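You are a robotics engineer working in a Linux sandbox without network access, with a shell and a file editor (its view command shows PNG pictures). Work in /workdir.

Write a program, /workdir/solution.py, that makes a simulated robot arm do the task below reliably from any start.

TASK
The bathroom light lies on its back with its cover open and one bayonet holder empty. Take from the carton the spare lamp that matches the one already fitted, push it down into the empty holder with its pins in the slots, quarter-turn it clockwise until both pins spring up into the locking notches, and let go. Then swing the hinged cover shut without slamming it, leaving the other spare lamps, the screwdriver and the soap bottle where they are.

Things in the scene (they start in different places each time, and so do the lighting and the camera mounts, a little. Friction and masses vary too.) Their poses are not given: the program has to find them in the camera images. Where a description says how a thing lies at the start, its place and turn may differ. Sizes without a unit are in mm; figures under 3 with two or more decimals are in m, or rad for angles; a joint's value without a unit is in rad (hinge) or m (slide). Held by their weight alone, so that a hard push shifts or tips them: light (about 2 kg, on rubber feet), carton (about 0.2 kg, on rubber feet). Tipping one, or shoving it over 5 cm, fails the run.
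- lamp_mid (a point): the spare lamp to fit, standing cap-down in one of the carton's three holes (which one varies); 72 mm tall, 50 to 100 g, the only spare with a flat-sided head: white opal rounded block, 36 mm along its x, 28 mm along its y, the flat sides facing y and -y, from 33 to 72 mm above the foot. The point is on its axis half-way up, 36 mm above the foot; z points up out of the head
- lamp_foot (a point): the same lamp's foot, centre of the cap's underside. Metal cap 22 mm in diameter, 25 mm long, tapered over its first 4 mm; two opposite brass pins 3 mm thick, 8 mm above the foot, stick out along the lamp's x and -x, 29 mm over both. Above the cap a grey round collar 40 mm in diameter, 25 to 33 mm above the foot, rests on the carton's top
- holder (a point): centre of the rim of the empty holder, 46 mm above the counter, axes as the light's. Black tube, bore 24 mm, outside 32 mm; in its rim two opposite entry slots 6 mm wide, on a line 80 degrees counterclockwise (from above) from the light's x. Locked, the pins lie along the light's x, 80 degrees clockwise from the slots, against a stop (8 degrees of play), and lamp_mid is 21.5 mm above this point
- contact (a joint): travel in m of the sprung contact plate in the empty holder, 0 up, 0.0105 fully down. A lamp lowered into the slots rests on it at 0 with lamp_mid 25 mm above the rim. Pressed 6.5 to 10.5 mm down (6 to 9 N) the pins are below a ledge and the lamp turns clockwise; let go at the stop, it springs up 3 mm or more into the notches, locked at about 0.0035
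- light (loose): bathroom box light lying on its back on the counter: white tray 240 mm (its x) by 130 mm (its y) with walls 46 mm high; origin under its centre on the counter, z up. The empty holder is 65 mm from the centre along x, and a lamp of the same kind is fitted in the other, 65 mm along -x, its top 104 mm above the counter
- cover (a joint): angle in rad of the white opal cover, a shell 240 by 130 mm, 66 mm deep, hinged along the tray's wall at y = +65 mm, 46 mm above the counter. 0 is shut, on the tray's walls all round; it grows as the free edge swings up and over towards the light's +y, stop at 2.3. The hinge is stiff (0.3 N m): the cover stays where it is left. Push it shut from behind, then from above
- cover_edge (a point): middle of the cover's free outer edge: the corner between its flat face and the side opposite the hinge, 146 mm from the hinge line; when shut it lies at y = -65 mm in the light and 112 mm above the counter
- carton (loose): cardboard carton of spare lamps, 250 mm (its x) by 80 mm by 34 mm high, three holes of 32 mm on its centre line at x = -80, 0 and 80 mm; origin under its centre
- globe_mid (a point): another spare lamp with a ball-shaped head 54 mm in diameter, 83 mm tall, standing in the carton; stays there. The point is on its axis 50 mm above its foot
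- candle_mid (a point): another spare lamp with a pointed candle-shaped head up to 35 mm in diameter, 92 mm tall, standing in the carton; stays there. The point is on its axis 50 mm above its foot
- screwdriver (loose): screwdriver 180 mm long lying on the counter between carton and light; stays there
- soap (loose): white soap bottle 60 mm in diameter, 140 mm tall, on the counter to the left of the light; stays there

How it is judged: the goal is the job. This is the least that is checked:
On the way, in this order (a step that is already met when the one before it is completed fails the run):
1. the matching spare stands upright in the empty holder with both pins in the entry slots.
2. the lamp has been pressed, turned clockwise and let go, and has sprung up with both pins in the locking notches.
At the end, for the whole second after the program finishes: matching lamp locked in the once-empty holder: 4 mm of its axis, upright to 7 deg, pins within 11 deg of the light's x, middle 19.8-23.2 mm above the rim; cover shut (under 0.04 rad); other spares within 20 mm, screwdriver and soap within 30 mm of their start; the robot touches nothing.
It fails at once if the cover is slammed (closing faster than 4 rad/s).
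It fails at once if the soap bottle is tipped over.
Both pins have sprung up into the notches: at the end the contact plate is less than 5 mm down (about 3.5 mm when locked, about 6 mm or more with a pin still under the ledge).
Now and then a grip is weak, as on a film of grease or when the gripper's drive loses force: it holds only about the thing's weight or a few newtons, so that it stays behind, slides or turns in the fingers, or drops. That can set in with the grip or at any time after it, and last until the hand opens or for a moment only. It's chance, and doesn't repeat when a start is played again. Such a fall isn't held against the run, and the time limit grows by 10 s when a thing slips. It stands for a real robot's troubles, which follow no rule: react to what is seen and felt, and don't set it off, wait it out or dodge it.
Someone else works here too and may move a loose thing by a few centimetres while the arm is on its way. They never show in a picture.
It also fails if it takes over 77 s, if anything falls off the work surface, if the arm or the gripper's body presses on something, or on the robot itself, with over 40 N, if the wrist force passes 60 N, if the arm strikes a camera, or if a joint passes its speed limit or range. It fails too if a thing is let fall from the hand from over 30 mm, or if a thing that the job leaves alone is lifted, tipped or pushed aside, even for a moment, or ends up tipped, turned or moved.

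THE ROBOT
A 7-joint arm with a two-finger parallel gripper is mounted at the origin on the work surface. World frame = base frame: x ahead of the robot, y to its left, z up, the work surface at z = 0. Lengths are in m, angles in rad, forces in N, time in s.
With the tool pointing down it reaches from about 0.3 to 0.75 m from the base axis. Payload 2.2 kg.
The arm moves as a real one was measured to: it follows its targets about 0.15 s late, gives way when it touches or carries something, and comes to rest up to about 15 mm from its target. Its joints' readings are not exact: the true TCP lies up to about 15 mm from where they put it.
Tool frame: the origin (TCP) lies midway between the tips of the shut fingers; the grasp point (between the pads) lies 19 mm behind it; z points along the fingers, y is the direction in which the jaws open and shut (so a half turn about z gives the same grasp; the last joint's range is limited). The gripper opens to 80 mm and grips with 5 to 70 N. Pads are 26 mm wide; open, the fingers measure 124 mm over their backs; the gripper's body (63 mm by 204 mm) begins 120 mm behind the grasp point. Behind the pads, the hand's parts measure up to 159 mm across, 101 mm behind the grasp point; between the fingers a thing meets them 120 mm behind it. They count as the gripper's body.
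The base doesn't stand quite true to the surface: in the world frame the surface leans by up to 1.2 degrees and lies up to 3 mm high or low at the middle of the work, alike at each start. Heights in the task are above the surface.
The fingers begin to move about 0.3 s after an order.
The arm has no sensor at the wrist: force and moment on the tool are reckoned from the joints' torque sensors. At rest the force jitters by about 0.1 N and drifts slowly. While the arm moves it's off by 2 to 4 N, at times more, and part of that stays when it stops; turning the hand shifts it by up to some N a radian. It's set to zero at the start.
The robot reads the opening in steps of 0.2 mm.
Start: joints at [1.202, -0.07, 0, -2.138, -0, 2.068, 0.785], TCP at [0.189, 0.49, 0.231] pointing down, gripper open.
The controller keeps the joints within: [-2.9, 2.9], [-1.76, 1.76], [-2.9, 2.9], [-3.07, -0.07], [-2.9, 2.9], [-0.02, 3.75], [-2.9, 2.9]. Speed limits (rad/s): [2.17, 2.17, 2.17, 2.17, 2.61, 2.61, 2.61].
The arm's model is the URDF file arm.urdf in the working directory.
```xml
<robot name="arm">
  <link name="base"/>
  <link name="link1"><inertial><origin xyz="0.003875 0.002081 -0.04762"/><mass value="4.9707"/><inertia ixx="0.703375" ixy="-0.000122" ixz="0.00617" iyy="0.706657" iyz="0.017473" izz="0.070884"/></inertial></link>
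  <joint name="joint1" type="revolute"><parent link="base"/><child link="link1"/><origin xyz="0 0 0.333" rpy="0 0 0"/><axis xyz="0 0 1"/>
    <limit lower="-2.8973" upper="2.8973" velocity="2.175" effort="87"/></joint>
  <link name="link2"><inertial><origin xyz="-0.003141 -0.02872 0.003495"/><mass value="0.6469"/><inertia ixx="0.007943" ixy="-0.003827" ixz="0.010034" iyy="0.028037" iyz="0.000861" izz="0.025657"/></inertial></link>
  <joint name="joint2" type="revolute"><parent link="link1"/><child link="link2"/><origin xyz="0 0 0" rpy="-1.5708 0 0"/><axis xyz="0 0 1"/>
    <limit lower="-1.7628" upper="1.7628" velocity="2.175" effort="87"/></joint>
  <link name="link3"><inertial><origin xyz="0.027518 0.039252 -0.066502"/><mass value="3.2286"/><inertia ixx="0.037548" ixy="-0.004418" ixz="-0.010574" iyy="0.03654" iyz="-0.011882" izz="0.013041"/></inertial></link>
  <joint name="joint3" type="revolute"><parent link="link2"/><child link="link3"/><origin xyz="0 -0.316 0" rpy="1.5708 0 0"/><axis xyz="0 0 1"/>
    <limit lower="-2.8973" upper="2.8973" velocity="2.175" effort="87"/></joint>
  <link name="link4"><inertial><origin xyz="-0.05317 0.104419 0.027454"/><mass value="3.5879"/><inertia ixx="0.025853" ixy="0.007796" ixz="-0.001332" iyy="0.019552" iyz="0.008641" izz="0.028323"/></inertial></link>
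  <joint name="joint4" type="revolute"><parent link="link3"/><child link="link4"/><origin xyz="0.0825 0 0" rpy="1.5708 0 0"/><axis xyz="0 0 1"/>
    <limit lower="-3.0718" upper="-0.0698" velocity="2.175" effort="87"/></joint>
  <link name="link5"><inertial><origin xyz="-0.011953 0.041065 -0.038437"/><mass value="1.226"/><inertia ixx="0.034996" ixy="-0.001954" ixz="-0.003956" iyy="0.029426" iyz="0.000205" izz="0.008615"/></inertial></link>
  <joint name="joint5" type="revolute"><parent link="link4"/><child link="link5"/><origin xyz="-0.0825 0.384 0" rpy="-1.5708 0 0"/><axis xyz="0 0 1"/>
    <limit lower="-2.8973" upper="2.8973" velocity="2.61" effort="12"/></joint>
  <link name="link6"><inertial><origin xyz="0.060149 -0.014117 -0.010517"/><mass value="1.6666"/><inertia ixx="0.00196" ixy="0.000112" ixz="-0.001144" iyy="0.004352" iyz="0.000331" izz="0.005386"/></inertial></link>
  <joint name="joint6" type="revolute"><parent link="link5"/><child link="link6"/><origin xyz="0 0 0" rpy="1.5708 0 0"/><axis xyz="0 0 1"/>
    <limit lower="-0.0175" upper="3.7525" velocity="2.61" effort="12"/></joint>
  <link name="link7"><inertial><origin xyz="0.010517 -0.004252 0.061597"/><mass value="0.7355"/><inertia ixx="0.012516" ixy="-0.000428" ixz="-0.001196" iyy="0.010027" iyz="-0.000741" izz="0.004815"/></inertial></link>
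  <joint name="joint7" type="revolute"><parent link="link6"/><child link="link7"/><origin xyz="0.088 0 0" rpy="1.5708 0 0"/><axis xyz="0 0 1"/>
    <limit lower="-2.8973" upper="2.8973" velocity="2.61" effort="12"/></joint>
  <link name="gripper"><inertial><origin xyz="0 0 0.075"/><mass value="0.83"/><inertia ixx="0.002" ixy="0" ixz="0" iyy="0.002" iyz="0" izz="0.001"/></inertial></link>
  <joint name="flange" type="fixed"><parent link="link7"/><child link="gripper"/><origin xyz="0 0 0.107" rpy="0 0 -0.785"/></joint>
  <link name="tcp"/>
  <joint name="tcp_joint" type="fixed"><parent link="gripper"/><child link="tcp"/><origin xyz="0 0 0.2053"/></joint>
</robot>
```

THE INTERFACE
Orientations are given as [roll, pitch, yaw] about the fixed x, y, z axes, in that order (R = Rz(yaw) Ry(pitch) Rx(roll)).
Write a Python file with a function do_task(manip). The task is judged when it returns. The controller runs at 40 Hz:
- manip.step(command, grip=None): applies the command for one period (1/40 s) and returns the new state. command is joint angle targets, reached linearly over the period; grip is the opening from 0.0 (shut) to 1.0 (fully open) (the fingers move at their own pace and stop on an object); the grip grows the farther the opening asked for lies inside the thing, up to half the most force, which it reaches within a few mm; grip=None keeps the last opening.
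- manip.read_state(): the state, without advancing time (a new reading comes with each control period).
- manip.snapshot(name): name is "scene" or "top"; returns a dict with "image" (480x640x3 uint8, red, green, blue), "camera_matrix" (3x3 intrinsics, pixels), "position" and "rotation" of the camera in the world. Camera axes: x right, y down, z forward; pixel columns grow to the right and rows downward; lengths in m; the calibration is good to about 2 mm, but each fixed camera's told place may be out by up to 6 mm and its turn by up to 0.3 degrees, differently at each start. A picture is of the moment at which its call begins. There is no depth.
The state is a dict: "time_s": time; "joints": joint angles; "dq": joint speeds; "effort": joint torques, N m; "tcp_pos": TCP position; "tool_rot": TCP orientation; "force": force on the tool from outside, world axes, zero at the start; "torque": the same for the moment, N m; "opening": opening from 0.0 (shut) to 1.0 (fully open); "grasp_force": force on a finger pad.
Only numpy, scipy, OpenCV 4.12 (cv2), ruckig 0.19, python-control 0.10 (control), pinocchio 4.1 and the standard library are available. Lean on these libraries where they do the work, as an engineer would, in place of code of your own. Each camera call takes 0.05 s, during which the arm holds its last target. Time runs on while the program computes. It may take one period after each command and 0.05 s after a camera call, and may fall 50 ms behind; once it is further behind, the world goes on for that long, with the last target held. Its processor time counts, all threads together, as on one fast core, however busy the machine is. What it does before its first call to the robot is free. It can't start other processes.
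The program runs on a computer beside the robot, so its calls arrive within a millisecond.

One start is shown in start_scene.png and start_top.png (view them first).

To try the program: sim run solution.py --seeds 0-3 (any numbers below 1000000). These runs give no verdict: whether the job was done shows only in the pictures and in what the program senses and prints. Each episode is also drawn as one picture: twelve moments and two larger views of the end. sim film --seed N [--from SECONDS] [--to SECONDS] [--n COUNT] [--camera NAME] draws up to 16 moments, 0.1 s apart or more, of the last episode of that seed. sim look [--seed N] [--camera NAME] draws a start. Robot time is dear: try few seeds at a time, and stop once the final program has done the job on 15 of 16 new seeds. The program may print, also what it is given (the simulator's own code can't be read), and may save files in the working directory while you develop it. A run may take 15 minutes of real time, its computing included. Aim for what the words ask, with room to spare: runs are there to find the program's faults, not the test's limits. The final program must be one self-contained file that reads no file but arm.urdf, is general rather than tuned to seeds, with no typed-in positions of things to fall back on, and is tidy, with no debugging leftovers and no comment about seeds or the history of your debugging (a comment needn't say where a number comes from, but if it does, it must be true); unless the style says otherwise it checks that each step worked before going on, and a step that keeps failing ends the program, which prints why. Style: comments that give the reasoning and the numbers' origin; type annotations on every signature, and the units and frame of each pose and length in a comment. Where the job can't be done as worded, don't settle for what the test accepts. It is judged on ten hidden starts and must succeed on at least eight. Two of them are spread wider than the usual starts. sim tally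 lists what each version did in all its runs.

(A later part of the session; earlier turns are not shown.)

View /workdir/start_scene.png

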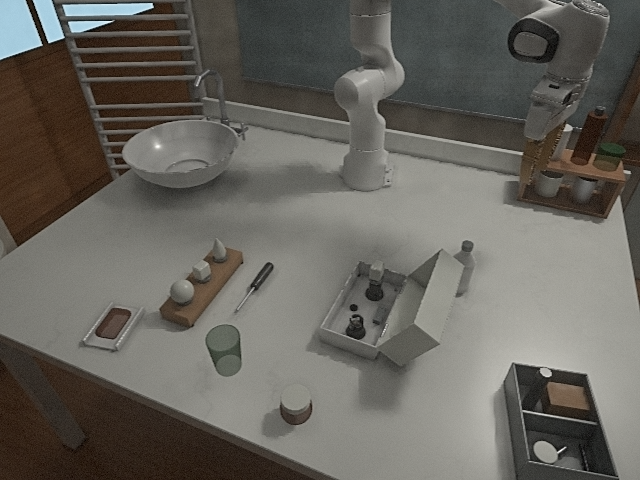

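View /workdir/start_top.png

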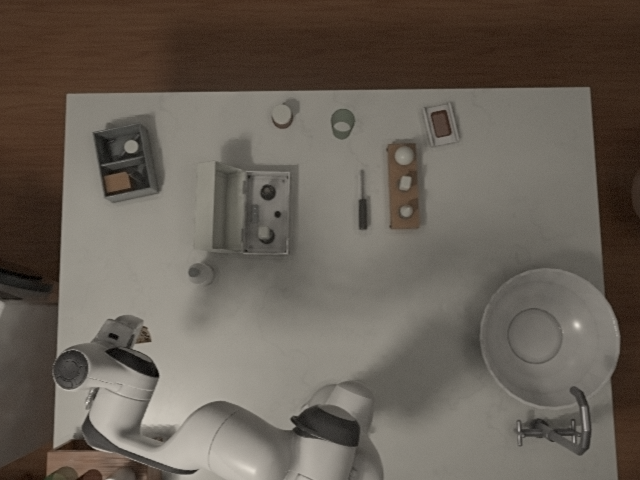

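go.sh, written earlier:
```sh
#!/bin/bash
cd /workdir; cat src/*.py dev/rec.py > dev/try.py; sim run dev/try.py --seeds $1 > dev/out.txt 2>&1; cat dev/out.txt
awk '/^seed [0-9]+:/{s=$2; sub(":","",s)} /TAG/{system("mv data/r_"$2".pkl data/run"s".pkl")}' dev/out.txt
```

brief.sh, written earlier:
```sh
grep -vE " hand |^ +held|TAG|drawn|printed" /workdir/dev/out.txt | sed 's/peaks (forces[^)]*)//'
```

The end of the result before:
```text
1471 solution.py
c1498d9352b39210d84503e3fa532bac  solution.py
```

```bash
cd /workdir && sim run solution.py --seeds 200-203
```

```text
seed 200: ran (34.8 s, 1.02 s of it while the program computed)
  peaks (forces smoothed over 0.04 s; joint_speed as a share of its limit): {'wrist_N': 13.52, 'joint_speed': 0.56}
  printed:
    the lamp's middle is 20.0 mm above the rim, its pins at -6 degrees
    the cover is shut
seed 201: ran (34.55 s, 0.95 s of it while the program computed)
  peaks (forces smoothed over 0.04 s; joint_speed as a share of its limit): {'wrist_N': 12.79, 'joint_speed': 0.59}
  printed:
    the lamp's middle is 20.3 mm above the rim, its pins at -7 degrees
    the cover is shut
seed 202: ran (43.45 s, 1.07 s of it while the program computed)
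  peaks (forces smoothed over 0.04 s; joint_speed as a share of its limit): {'wrist_N': 13.52, 'joint_speed': 0.57}
  printed:
    the grip is weak: taking the lamp afresh
    the lamp's middle is 20.8 mm above the rim, its pins at -5 degrees
    the cover is shut
seed 203: ran (35.13 s, 1.0 s of it while the program computed)
  peaks (forces smoothed over 0.04 s; joint_speed as a share of its limit): {'wrist_N': 14.21, 'joint_speed': 0.57}; upsets: ['light was moved 23 mm at 10.8 s']
  printed:
    the light has moved by 23 mm
    the lamp's middle is 20.8 mm above the rim, its pins at -3 degrees
    the cover is shut
seed 200 drawn, picture: /workdir/pics/film_108_200.png
seed 201 drawn, picture: /workdir/pics/film_108_201.png
seed 202 drawn, picture: /workdir/pics/film_108_202.png
seed 203 drawn, picture: /workdir/pics/film_108_203.png
4 run
```

View /workdir/pics/film_108_200.png

View /workdir/pics/film_108_202.png

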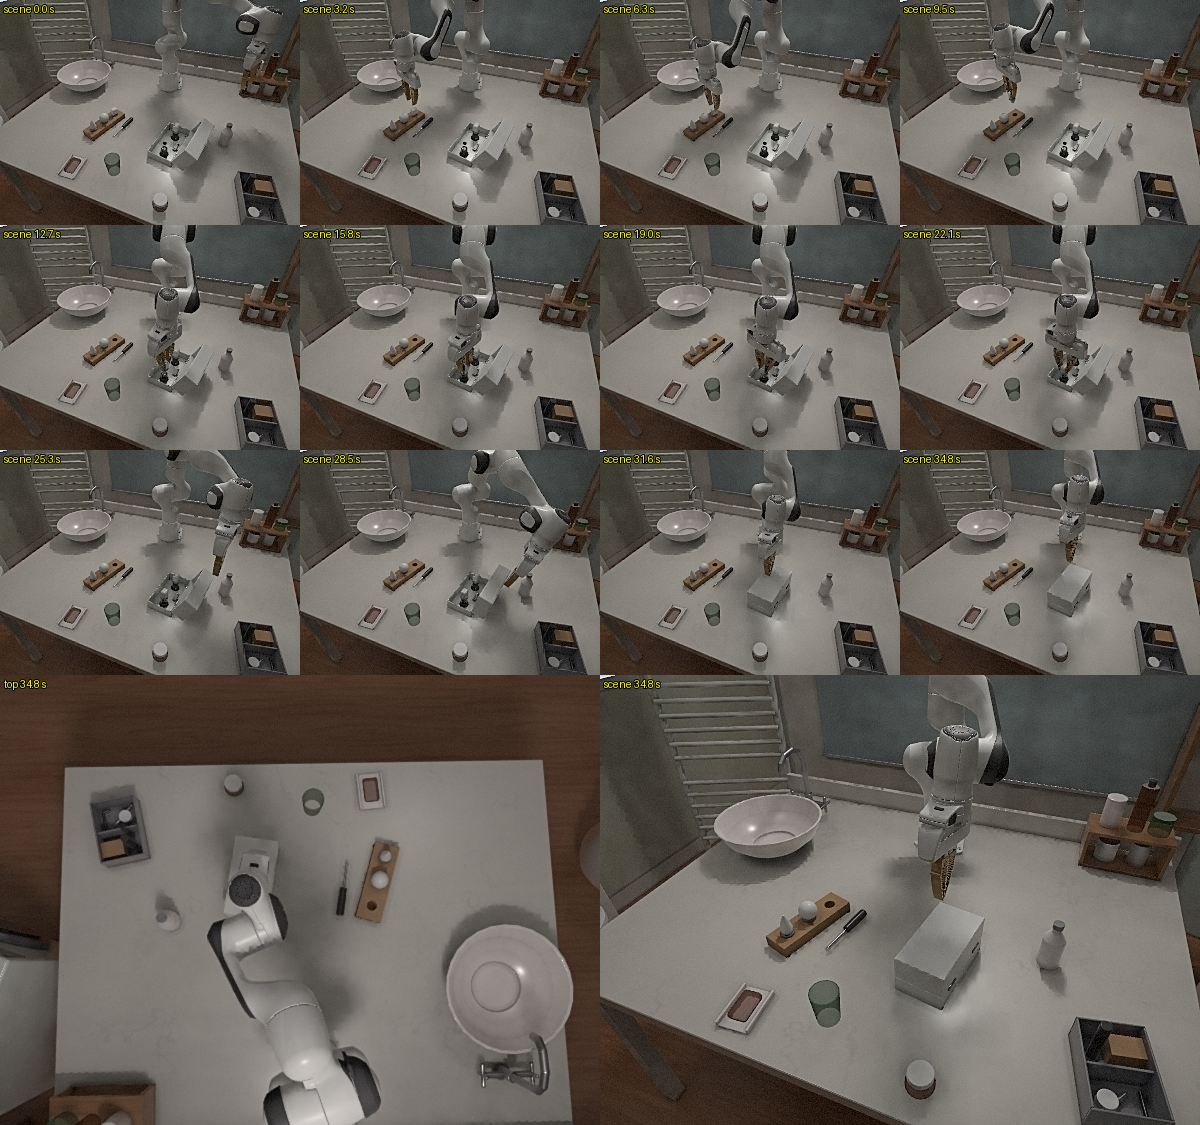

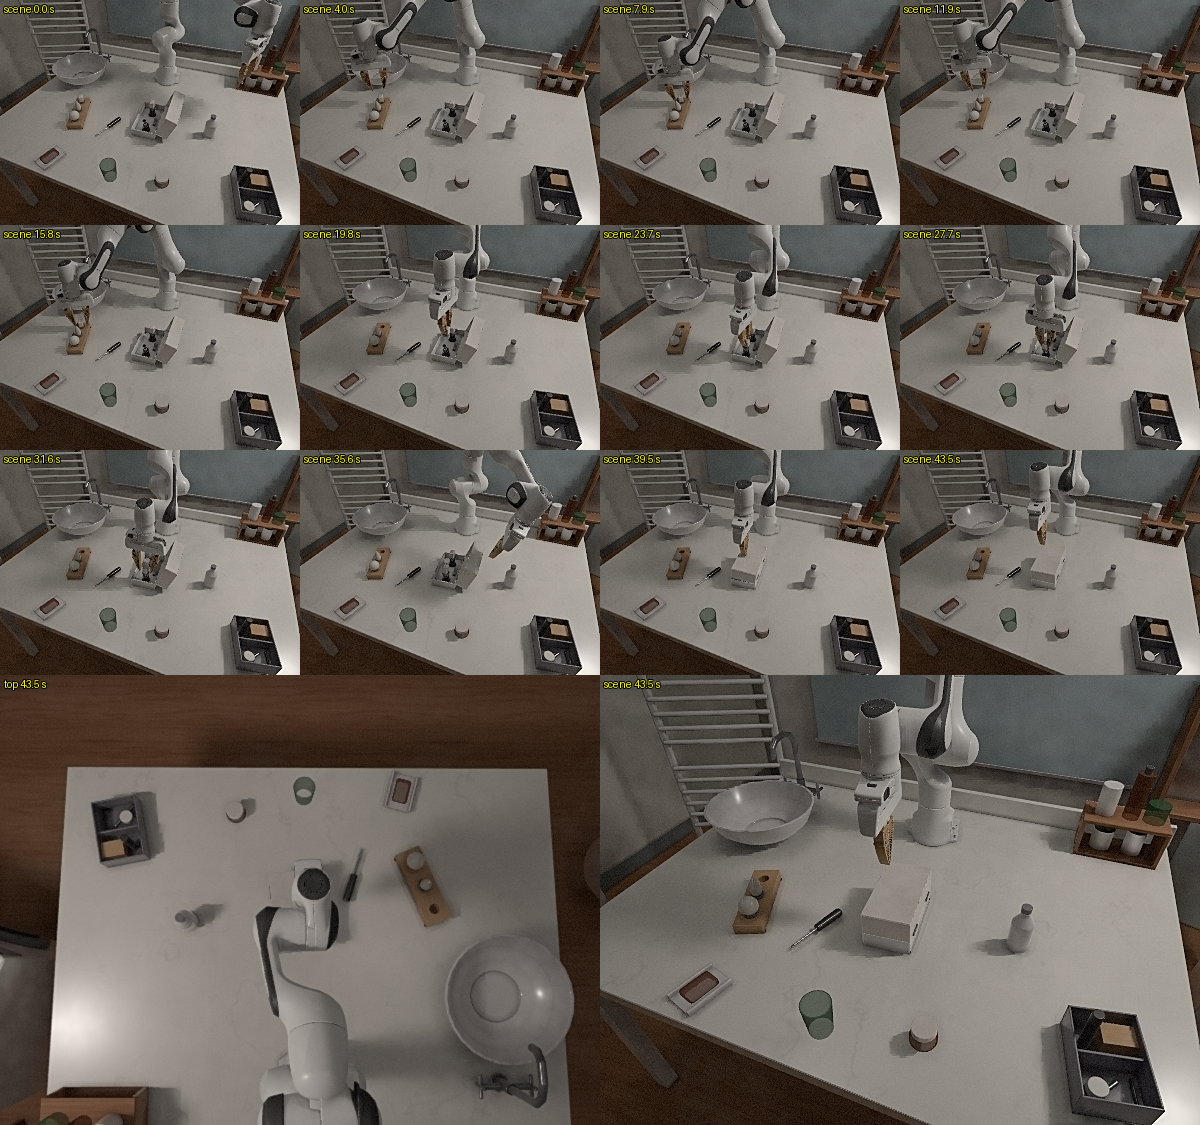

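```bash
cd /workdir && sim run solution.py --seeds 204-209
```

```text
seed 204: ran (35.87 s, 0.97 s of it while the program computed)
  peaks (forces smoothed over 0.04 s; joint_speed as a share of its limit): {'wrist_N': 14.38, 'joint_speed': 0.56}
  printed:
    the lamp's middle is 21.1 mm above the rim, its pins at -3 degrees
    the cover is shut
seed 205: ran (34.06 s, 1.01 s of it while the program computed)
  peaks (forces smoothed over 0.04 s; joint_speed as a share of its limit): {'wrist_N': 12.97, 'joint_speed': 0.57}; upsets: ['light was moved 21 mm at 9.9 s']
  printed:
    the light has moved by 22 mm
    the lamp's middle is 22.1 mm above the rim, its pins at -5 degrees
    the cover is shut
seed 206: ran (34.69 s, 0.89 s of it while the program computed)
  peaks (forces smoothed over 0.04 s; joint_speed as a share of its limit): {'wrist_N': 17.34, 'joint_speed': 0.63}; upsets: ['light was moved 22 mm at 10.6 s']
  printed:
    the light has moved by 22 mm
    the lamp's middle is 20.8 mm above the rim, its pins at -7 degrees
    the cover is shut
seed 207: ran (35.11 s, 1.01 s of it while the program computed)
  peaks (forces smoothed over 0.04 s; joint_speed as a share of its limit): {'wrist_N': 15.28, 'joint_speed': 0.57}; upsets: ['light was moved 16 mm at 1.7 s']
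  printed:
    the light has moved by 17 mm
    the lamp's middle is 21.2 mm above the rim, its pins at -5 degrees
    the cover is shut
seed 208: ran (35.3 s, 0.95 s of it while the program computed)
  peaks (forces smoothed over 0.04 s; joint_speed as a share of its limit): {'wrist_N': 15.72, 'joint_speed': 0.56}
  printed:
    the lamp's middle is 19.6 mm above the rim, its pins at -3 degrees
    the cover is shut
seed 209: ran (35.28 s, 0.83 s of it while the program computed)
  peaks (forces smoothed over 0.04 s; joint_speed as a share of its limit): {'wrist_N': 14.21, 'joint_speed': 0.53}
  printed:
    the lamp's middle is 21.8 mm above the rim, its pins at -5 degrees
    the cover is shut
seed 204 drawn, picture: /workdir/pics/film_114_204.png
seed 205 drawn, picture: /workdir/pics/film_114_205.png
seed 206 drawn, picture: /workdir/pics/film_114_206.png
seed 207 drawn, picture: /workdir/pics/film_114_207.png
seed 208 drawn, picture: /workdir/pics/film_114_208.png
seed 209 drawn, picture: /workdir/pics/film_114_209.png
6 run
```

```bash
cd /workdir && cat dev/rec.py dev/go.sh dev/brief.sh; sed -n 1,80p dev/lib.py
```

```bash
cd /workdir && sim film --seed 208 --from 23 --to 27 --n 4 --camera scene
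```

```text

# ---- dev recorder
import pickle as _pk
_inner=do_task; _LOG={'steps':[],'pics':[]}
_look=Arm.look; _step=Arm.step
def _l(self,camera,count=2):
    p=_look(self,camera,count); w=self.world
    _LOG['pics'].append(dict(t=self.state['time_s'],camera=camera,matrix=p.matrix,told=p.told.homogeneous,joints=p.joints,gap=p.gap,image=p.image.astype(np.float16),mean=w.mean.copy(),cov=w.covariance.copy(),bodies=set(w.bodies),holes=dict(w.holes),extra=dict(spare_in=w.spare_in,posture=w.posture.homogeneous))); return p
def _s(self,*a,**k):
    _step(self,*a,**k); _LOG['steps'].append((self.state,self.plan[-1],self.command,self.world.mean.copy(),self.zero,self.load.copy()))
Arm.look=_l; Arm.step=_s
def _f(*a): print('   ',*[np.round(x,2) if isinstance(x,(np.ndarray,float)) else x for x in a])
def _wrap(name,info):
    fn=getattr(Job,name)
    def g(self,*a,**k):
        r=fn(self,*a,**k); _f('%.1f'%self.arm.state['time_s'],name,r if isinstance(r,(bool,np.bool_)) else '',*info(self)); return r
    setattr(Job,name,g)
np.set_printoptions(suppress=True)
_wrap('grasp',lambda j:(j.arm.gap*1e3,j.arm.wrench[:3]))
_wrap('press',lambda j:(j.in_holder().translation*1e3,j.arm.wrench[:3]))
_wrap('lock',lambda j:(j.in_holder().translation*1e3,))
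_wrap('see_in_holder',lambda j:(j.world['spare']*[1e3,1e3,1e3,57.3],))
_wrap('see_in_carton',lambda j:(j.world['spare']*[1e3,1e3,1e3,57.3],))
_wrap('stand_up',lambda j:())
_wrap('recover',lambda j:())
_wrap('shut_cover',lambda j:(j.world['cover']*1e3,))
_pr=plan_righting
def plan_righting(*a):
    _f('fallen at',a[0]['spare']*[1e3,1e3,1e3,57.3]); p=_pr(*a); _f(np.degrees([p.tilt,p.flip,p.heading,p.lean])); return p
def do_task(manip):
    try: _inner(manip)
    finally:
        g=[(x[0]['time_s'],x[0]['grasp_force'],x[0]['opening']*80) for x in _LOG['steps']]; last=0; o=[]
        for i in range(4,len(g)):
            if abs(g[i][1]-g[i-4][1])<.5 and abs(g[i][1]-last)>3: last=g[i][1]; o.append('%.1f:%.0fN/%.1f'%g[i-4])
        print('GRIP',*o)
        tag='%d'%(abs(_LOG['pics'][0]['told'][:3,3].sum())*1e7%1e6); print('TAG',tag)
        _pk.dump(_LOG,open('/workdir/data/r_%s.pkl'%tag,'wb'))
#!/bin/bash
cd /workdir; cat src/*.py dev/rec.py > dev/try.py; sim run dev/try.py --seeds $1 > dev/out.txt 2>&1; cat dev/out.txt
awk '/^seed [0-9]+:/{s=$2; sub(":","",s)} /TAG/{system("mv data/r_"$2".pkl data/run"s".pkl")}' dev/out.txt
grep -vE "TAG|drawn|printed" /workdir/dev/out.txt | sed 's/peaks (forces[^)]*)//'
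import os,glob,pickle,time,sys,types; os.chdir('/workdir')
S=types.ModuleType('S'); sys.modules['S']=S
exec(compile(''.join(open(f).read() for f in sorted(glob.glob('src/*.py'))),'all','exec'),S.__dict__)
globals().update({k:v for k,v in S.__dict__.items() if not k.startswith('__')})
np.set_printoptions(precision=2,suppress=True,linewidth=180); cv2.setNumThreads(1)
def start(s,n=2):
    d=pickle.load(open(f'data/s{s}.pkl','rb')); return [Picture(c,d[c][:n],d['state']) for c in('scene','top')]
def overlay(w,pic,bodies,h=60,k=4,c=None):
    ls=w.outlines(pic,bodies); P=np.vstack([w.pixels(l) for l in ls]) if ls else np.array([[320.,240]])
    c=((P.min(0)+P.max(0))/2 if c is None else np.array(c)).astype(int)
    im=cv2.getRectSubPix(np.clip(pic.image*170,0,255).astype(np.uint8),(2*h,2*h),(c[0]-.5,c[1]-.5)); im=cv2.resize(im,None,fx=k,fy=k,interpolation=cv2.INTER_CUBIC)
    for l in ls:
        for p in (w.pixels(l)-c+h+.5)*k-.5: cv2.circle(im,(int(round(p[0])),int(round(p[1]))),1,{'dark':(0,255,0),'warm':(0,100,255),'pale':(255,0,0),'either':(255,0,255)}[l.tone],-1)
    return im
def sheet(ims,n,f='pics/z.png'):
    ims=ims+[ims[0]*0]*(-len(ims)%n); cv2.imwrite(f,np.vstack([np.hstack(ims[i:i+n]) for i in range(0,len(ims),n)])[...,::-1])
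def run(s):
    L=pickle.load(open(f'data/run{s}.pkl','rb')); out=[]
    for r in L['pics']:
        p=Picture.__new__(Picture); p.camera=r['camera'];p.matrix=r['matrix'];p.told=Pose(r['told']);p.joints=r['joints'];p.gap=r['gap'];p.image=r['image'].astype(np.float32);p._layers={};p.t=r['t']
        w=World(); w.mean=r['mean'];w.covariance=r['cov'];w.bodies=r['bodies'];w.holes=r['holes']; w.__dict__.update({k:(Pose(v) if k=='posture' else v) for k,v in r.get('extra',{}).items()}); out.append((p,w))
    return L['steps'],out
```

```text
picture: /workdir/pics/part_1_208.png
```

```bash
cd /workdir && dev/go.sh 208 >/dev/null; sh dev/brief.sh; cat > dev/t20.py <<'EOF'
exec(open('/workdir/dev/lib.py').read())
import matplotlib; matplotlib.use('Agg'); import matplotlib.pyplot as plt
steps,pics=run(208)
T=[];H=[];F=[];Yw=[]
for st,pl,cmd,mean,zero,load in steps:
    w=World(); w.mean=mean
    f=(w.frame('light')*pose(HOLDER)).actInv(forward(st['joints']+w['joints'])*w.in_hand())
    T.append(st['time_s']);H.append(f.translation[2]*1e3);F.append(st['force'][2]-zero[2]);Yw.append(np.degrees(wrap(yaw_of(f)-.7,np.pi)+.7))
T,H,F,Yw=map(np.array,(T,H,F,Yw)); m=(T>13)&(H<5)&(T<25)
fig,a=plt.subplots(3,1,figsize=(10,8),sharex=True)
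for ax,v,n in zip(a,(H,F,Yw),('foot mm','Fz N','yaw deg')): ax.plot(T[m],v[m]); ax.set_ylabel(n); ax.grid()
plt.savefig('pics/y.png')
p,w=[(p,w) for p,w in pics if p.camera=='scene' and p.t>23][0]
c=p.project(apply(w.view('light',p),np.array([[0,0,.06]])))[0]
im=cv2.getRectSubPix(np.clip(p.image*170,0,255).astype(np.uint8),(110,110),tuple(c)); cv2.imwrite('pics/z.png',cv2.resize(im,None,fx=8,fy=8,interpolation=cv2.INTER_CUBIC)[...,::-1])
EOF
python3 dev/t20.py
```

```text
seed 208: ran (35.55 s, 1.05 s of it while the program computed)
  : {'wrist_N': 16.15, 'joint_speed': 0.56}
        8.8 grasp  26.16 [ 1.6  -1.26  0.98]
        17.1 press True [ -0.57  -1.69 -22.87] [-1.79 -3.31 14.34]
        23.2 lock True [ -1.1   -0.12 -14.65]
    the lamp's middle is 19.7 mm above the rim, its pins at -4 degrees
    the cover is shut
        34.1 shut_cover  [-4.44]
    GRIP 8.7:35N/26.2 22.7:0N/28.3 32.2:4N/0.4 32.7:0N/0.4
1 run
```

View /workdir/pics/y.png

View /workdir/pics/z.png

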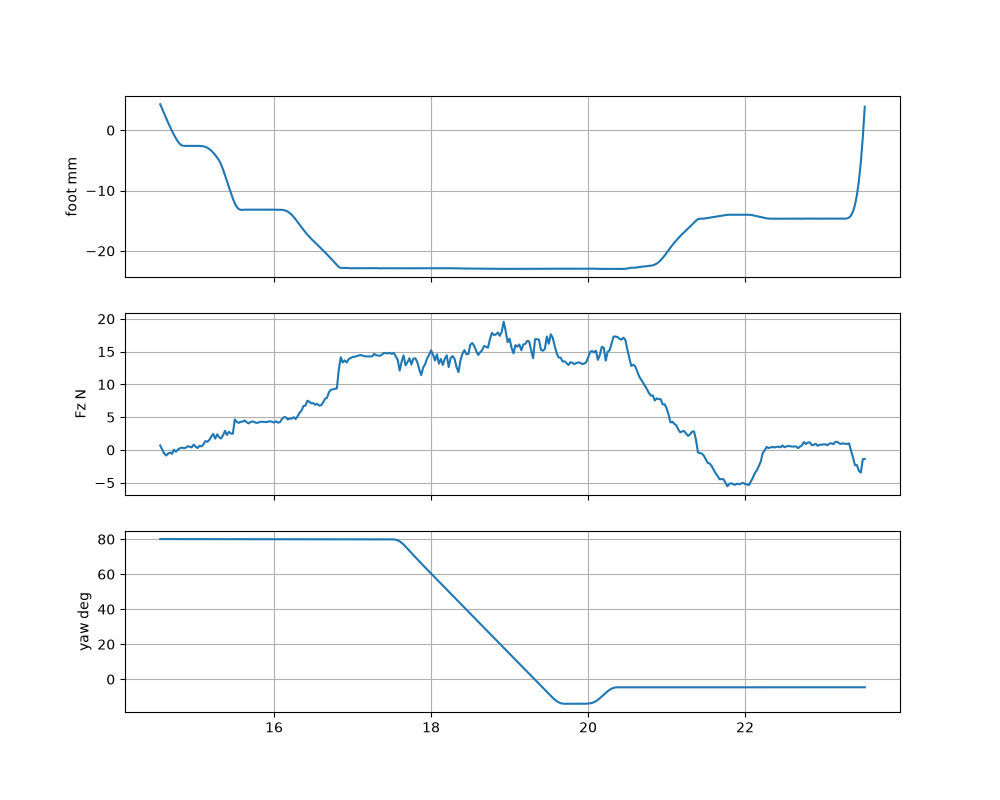

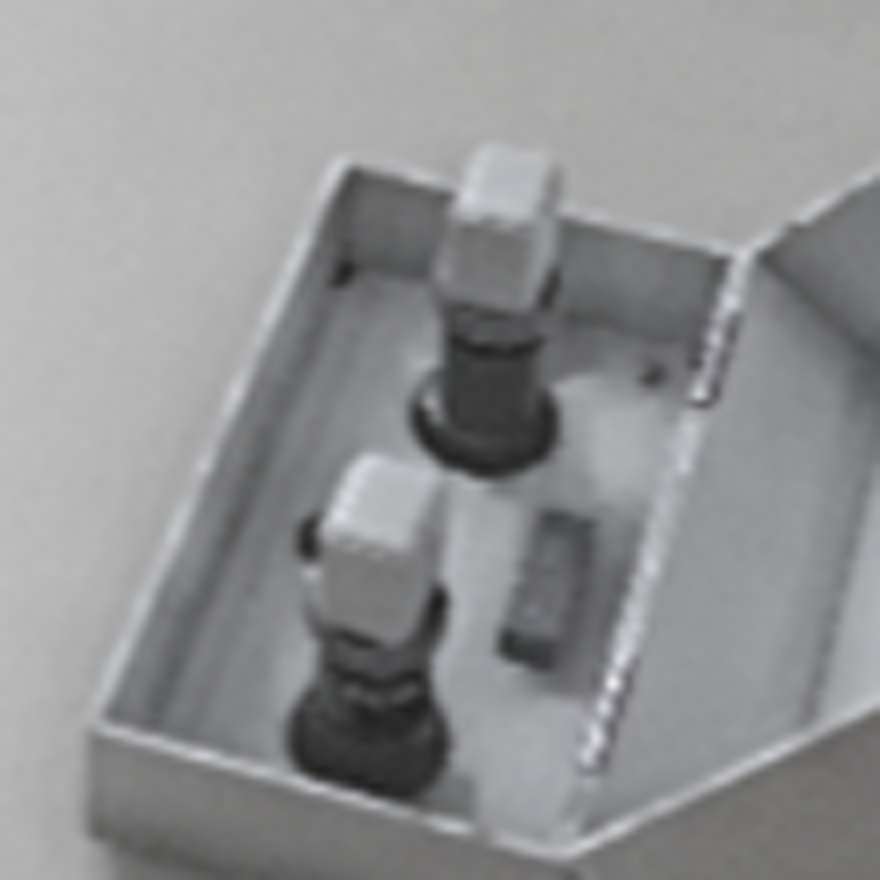

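```bash
cd /workdir && md5sum solution.py && sim run solution.py --seeds 210-215
```

```text
c1498d9352b39210d84503e3fa532bac  solution.py
seed 210: ran (35.83 s, 1.01 s of it while the program computed)
  peaks (forces smoothed over 0.04 s; joint_speed as a share of its limit): {'wrist_N': 12.05, 'joint_speed': 0.57}; upsets: ['light was moved 23 mm at 10.8 s']
  printed:
    the light has moved by 23 mm
    the lamp's middle is 21.6 mm above the rim, its pins at -7 degrees
    the cover is shut
seed 211: ran (32.85 s, 0.95 s of it while the program computed)
  peaks (forces smoothed over 0.04 s; joint_speed as a share of its limit): {'wrist_N': 12.01, 'joint_speed': 0.57}; upsets: ['light was moved 22 mm at 9.3 s']
  printed:
    the light has moved by 22 mm
    the lamp's middle is 20.5 mm above the rim, its pins at -8 degrees
    the cover is shut
seed 212: ran (34.76 s, 0.98 s of it while the program computed)
  peaks (forces smoothed over 0.04 s; joint_speed as a share of its limit): {'wrist_N': 12.24, 'joint_speed': 0.57}
  printed:
    the lamp's middle is 20.9 mm above the rim, its pins at -7 degrees
    the cover is shut
seed 213: ran (34.71 s, 1.01 s of it while the program computed)
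  peaks (forces smoothed over 0.04 s; joint_speed as a share of its limit): {'wrist_N': 11.79, 'joint_speed': 0.57}
  printed:
    the lamp's middle is 21.9 mm above the rim, its pins at -5 degrees
    the cover is shut
seed 214: ran (35.58 s, 0.92 s of it while the program computed)
  peaks (forces smoothed over 0.04 s; joint_speed as a share of its limit): {'wrist_N': 15.84, 'joint_speed': 0.61}; upsets: ['light was moved 24 mm at 10.6 s']
  printed:
    the light has moved by 23 mm
    the lamp's middle is 21.6 mm above the rim, its pins at -6 degrees
    the cover is shut
seed 215: ran (34.96 s, 0.88 s of it while the program computed)
  peaks (forces smoothed over 0.04 s; joint_speed as a share of its limit): {'wrist_N': 13.73, 'joint_speed': 0.57}; upsets: ['light was moved 25 mm at 1.7 s']
  printed:
    the light has moved by 25 mm
    the lamp's middle is 21.8 mm above the rim, its pins at 2 degrees
    the cover is shut
seed 210 drawn, picture: /workdir/pics/film_121_210.png
seed 211 drawn, picture: /workdir/pics/film_121_211.png
seed 212 drawn, picture: /workdir/pics/film_121_212.png
seed 213 drawn, picture: /workdir/pics/film_121_213.png
seed 214 drawn, picture: /workdir/pics/film_121_214.png
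seed 215 drawn, picture: /workdir/pics/film_121_215.png
6 run
```

```bash
cd /workdir && python3 - <<'EOF'
import cv2,glob,numpy as np
for half,name in ((range(200,208),'y'),(range(208,216),'z')):
    t=[]
    for s in half:
        n=108 if s<204 else 114 if s<210 else 121
        im=cv2.imread(f'pics/film_{n}_{s}.png')
        a=cv2.resize(im[0:225,0:300],(600,450),interpolation=cv2.INTER_CUBIC)[130:400,90:510]
        b=im[675:1125,600:1200][130:400,90:510].copy()
        a=a.copy(); cv2.putText(a,f'{s} start',(5,18),0,.6,(0,255,255),2); cv2.putText(b,'end',(5,18),0,.6,(0,255,255),2)
        t.append(np.hstack([a,b]))
    cv2.imwrite(f'pics/{name}.png',np.vstack([np.hstack(t[i:i+2]) for i in range(0,8,2)]))
EOF
sim tally | tail -40
```

View /workdir/pics/y.png

View /workdir/pics/z.png

```text
versions 1-8: 41 runs
version 9, dev/trydrop.py: 4 runs, on seeds 7-10; peak wrist force 4 N, highest fall 84 mm, largest shift of a thing to be left alone 0 mm
version 10, dev/trydrop.py: 2 runs, on seeds 5-6; peak wrist force 4 N, highest fall 96 mm, largest shift of a thing to be left alone 69 mm
version 11, dev/trydrop.py: 2 runs, on seeds 7-8; peak wrist force 12 N, highest fall 69 mm, largest shift of a thing to be left alone 1 mm
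version 12, dev/trydrop.py: 2 runs, on seeds 5-6; peak wrist force 13 N, highest fall 96 mm, largest shift of a thing to be left alone 70 mm
version 13, dev/trydrop.py: 2 runs, on seeds 10-11; peak wrist force 4 N, highest fall 106 mm, largest shift of a thing to be left alone 64 mm
version 14, dev/try.py: 8 runs, on seeds 5,13-19; peak wrist force 18 N, highest fall 0 mm, largest shift of a thing to be left alone 0 mm
version 15, dev/grab.py: 40 runs, on seeds 100-139; peak wrist force 0 N, highest fall 0 mm, largest shift of a thing to be left alone 0 mm
version 16, dev/tryinj.py: 1 runs, on seeds 20; peak wrist force 16 N, highest fall 0 mm, largest shift of a thing to be left alone 0 mm
version 17, dev/tryinj.py: 1 runs, on seeds 21; peak wrist force 15 N, highest fall 0 mm, largest shift of a thing to be left alone 0 mm
version 18, dev/try.py: 1 runs, on seeds 21; peak wrist force 12 N, highest fall 0 mm, largest shift of a thing to be left alone 0 mm
version 19, solution.py as it stands: 16 runs, on seeds 200-215; peak wrist force 17 N, highest fall 0 mm, largest shift of a thing to be left alone 0 mm
version 20, dev/try.py: 1 runs, on seeds 208; peak wrist force 16 N, highest fall 0 mm, largest shift of a thing to be left alone 0 mm
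```

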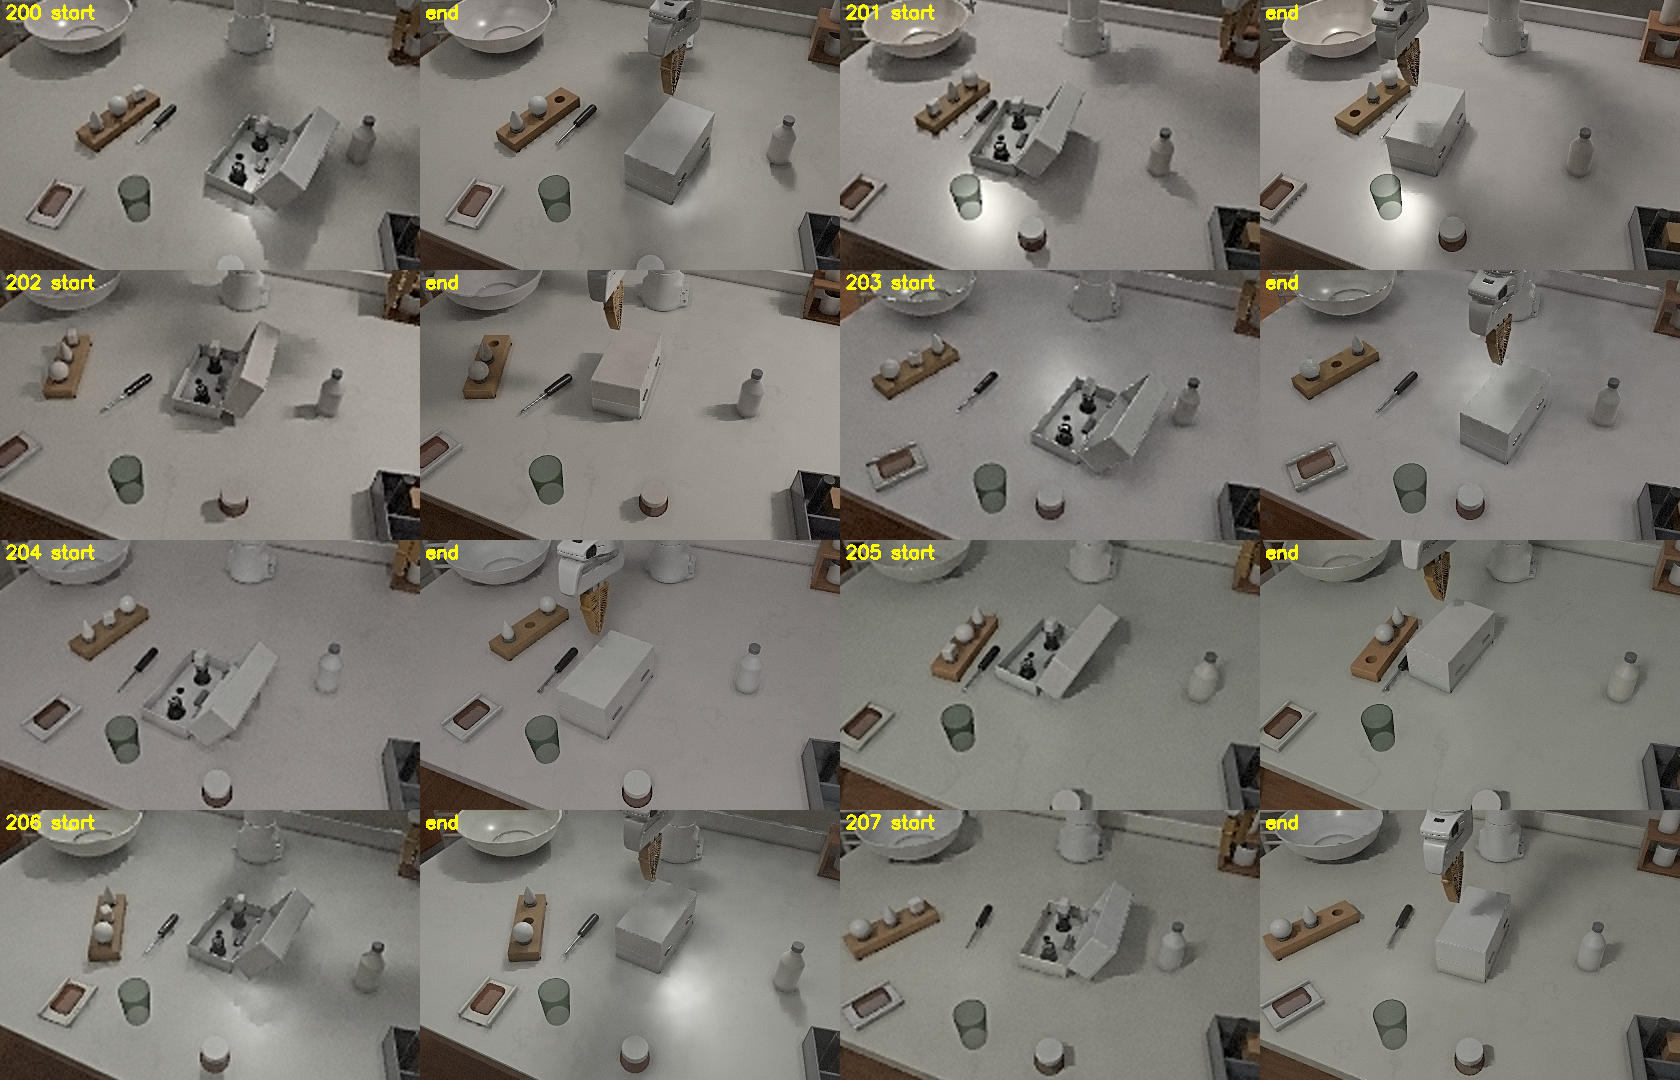

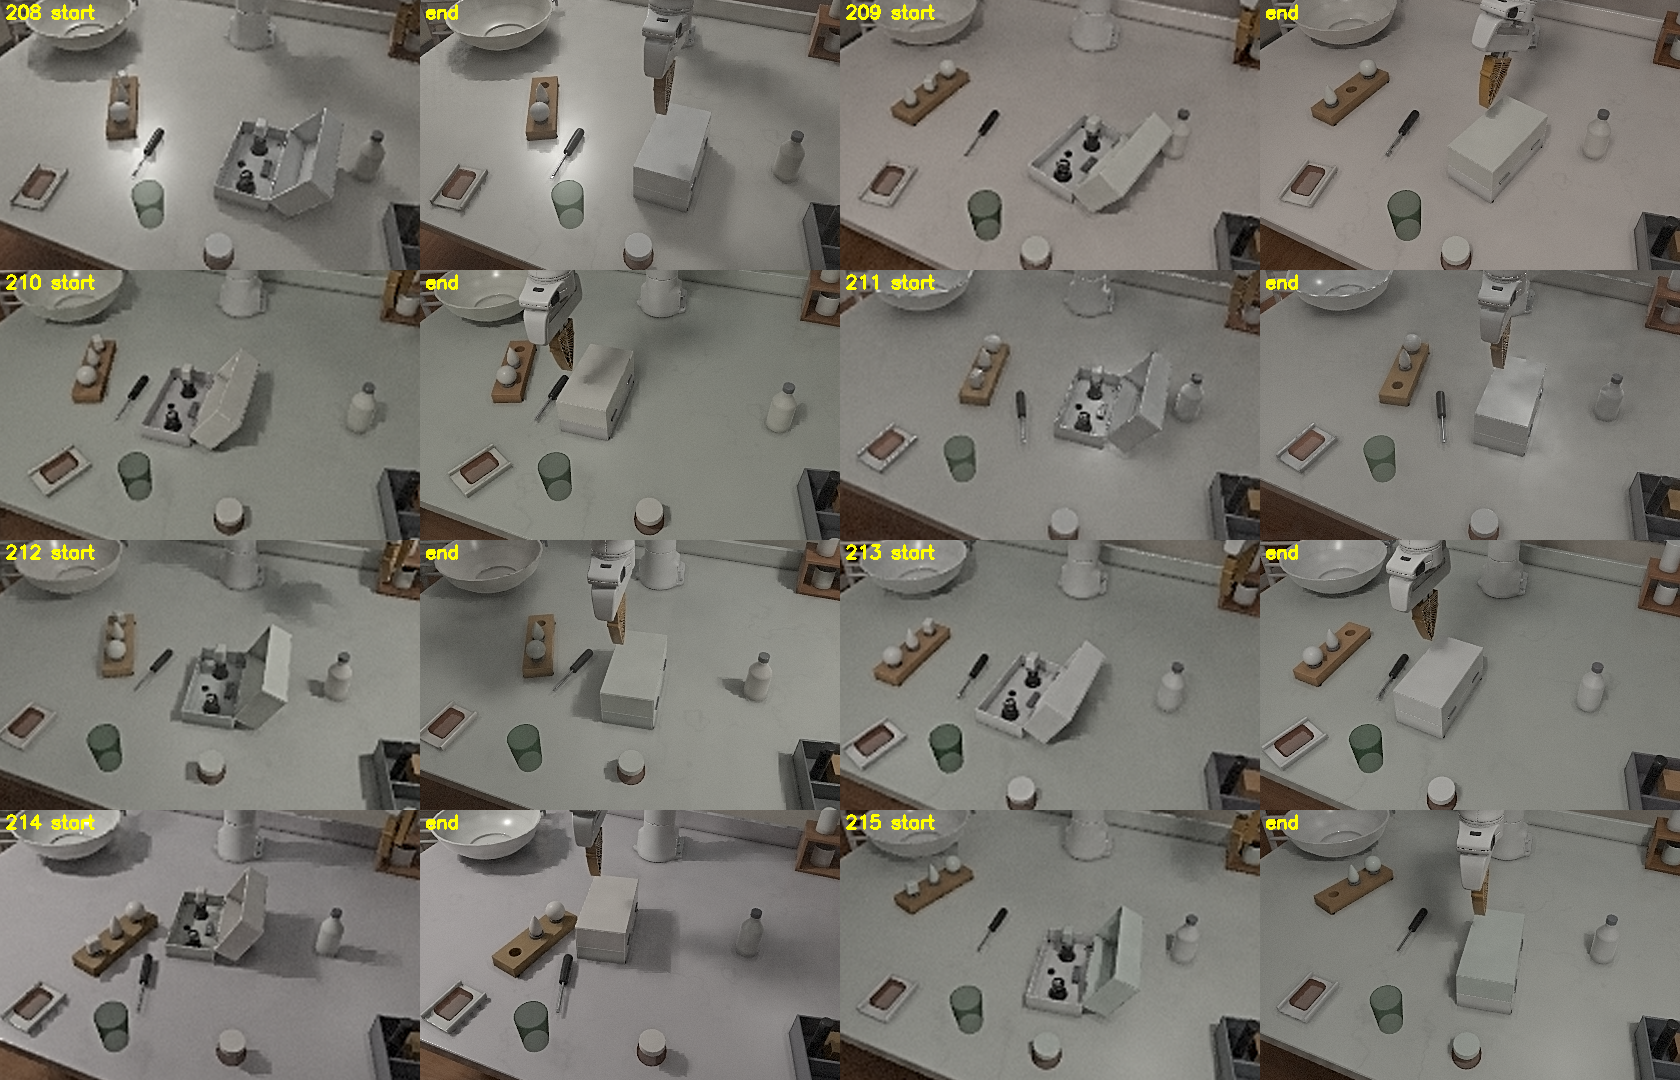

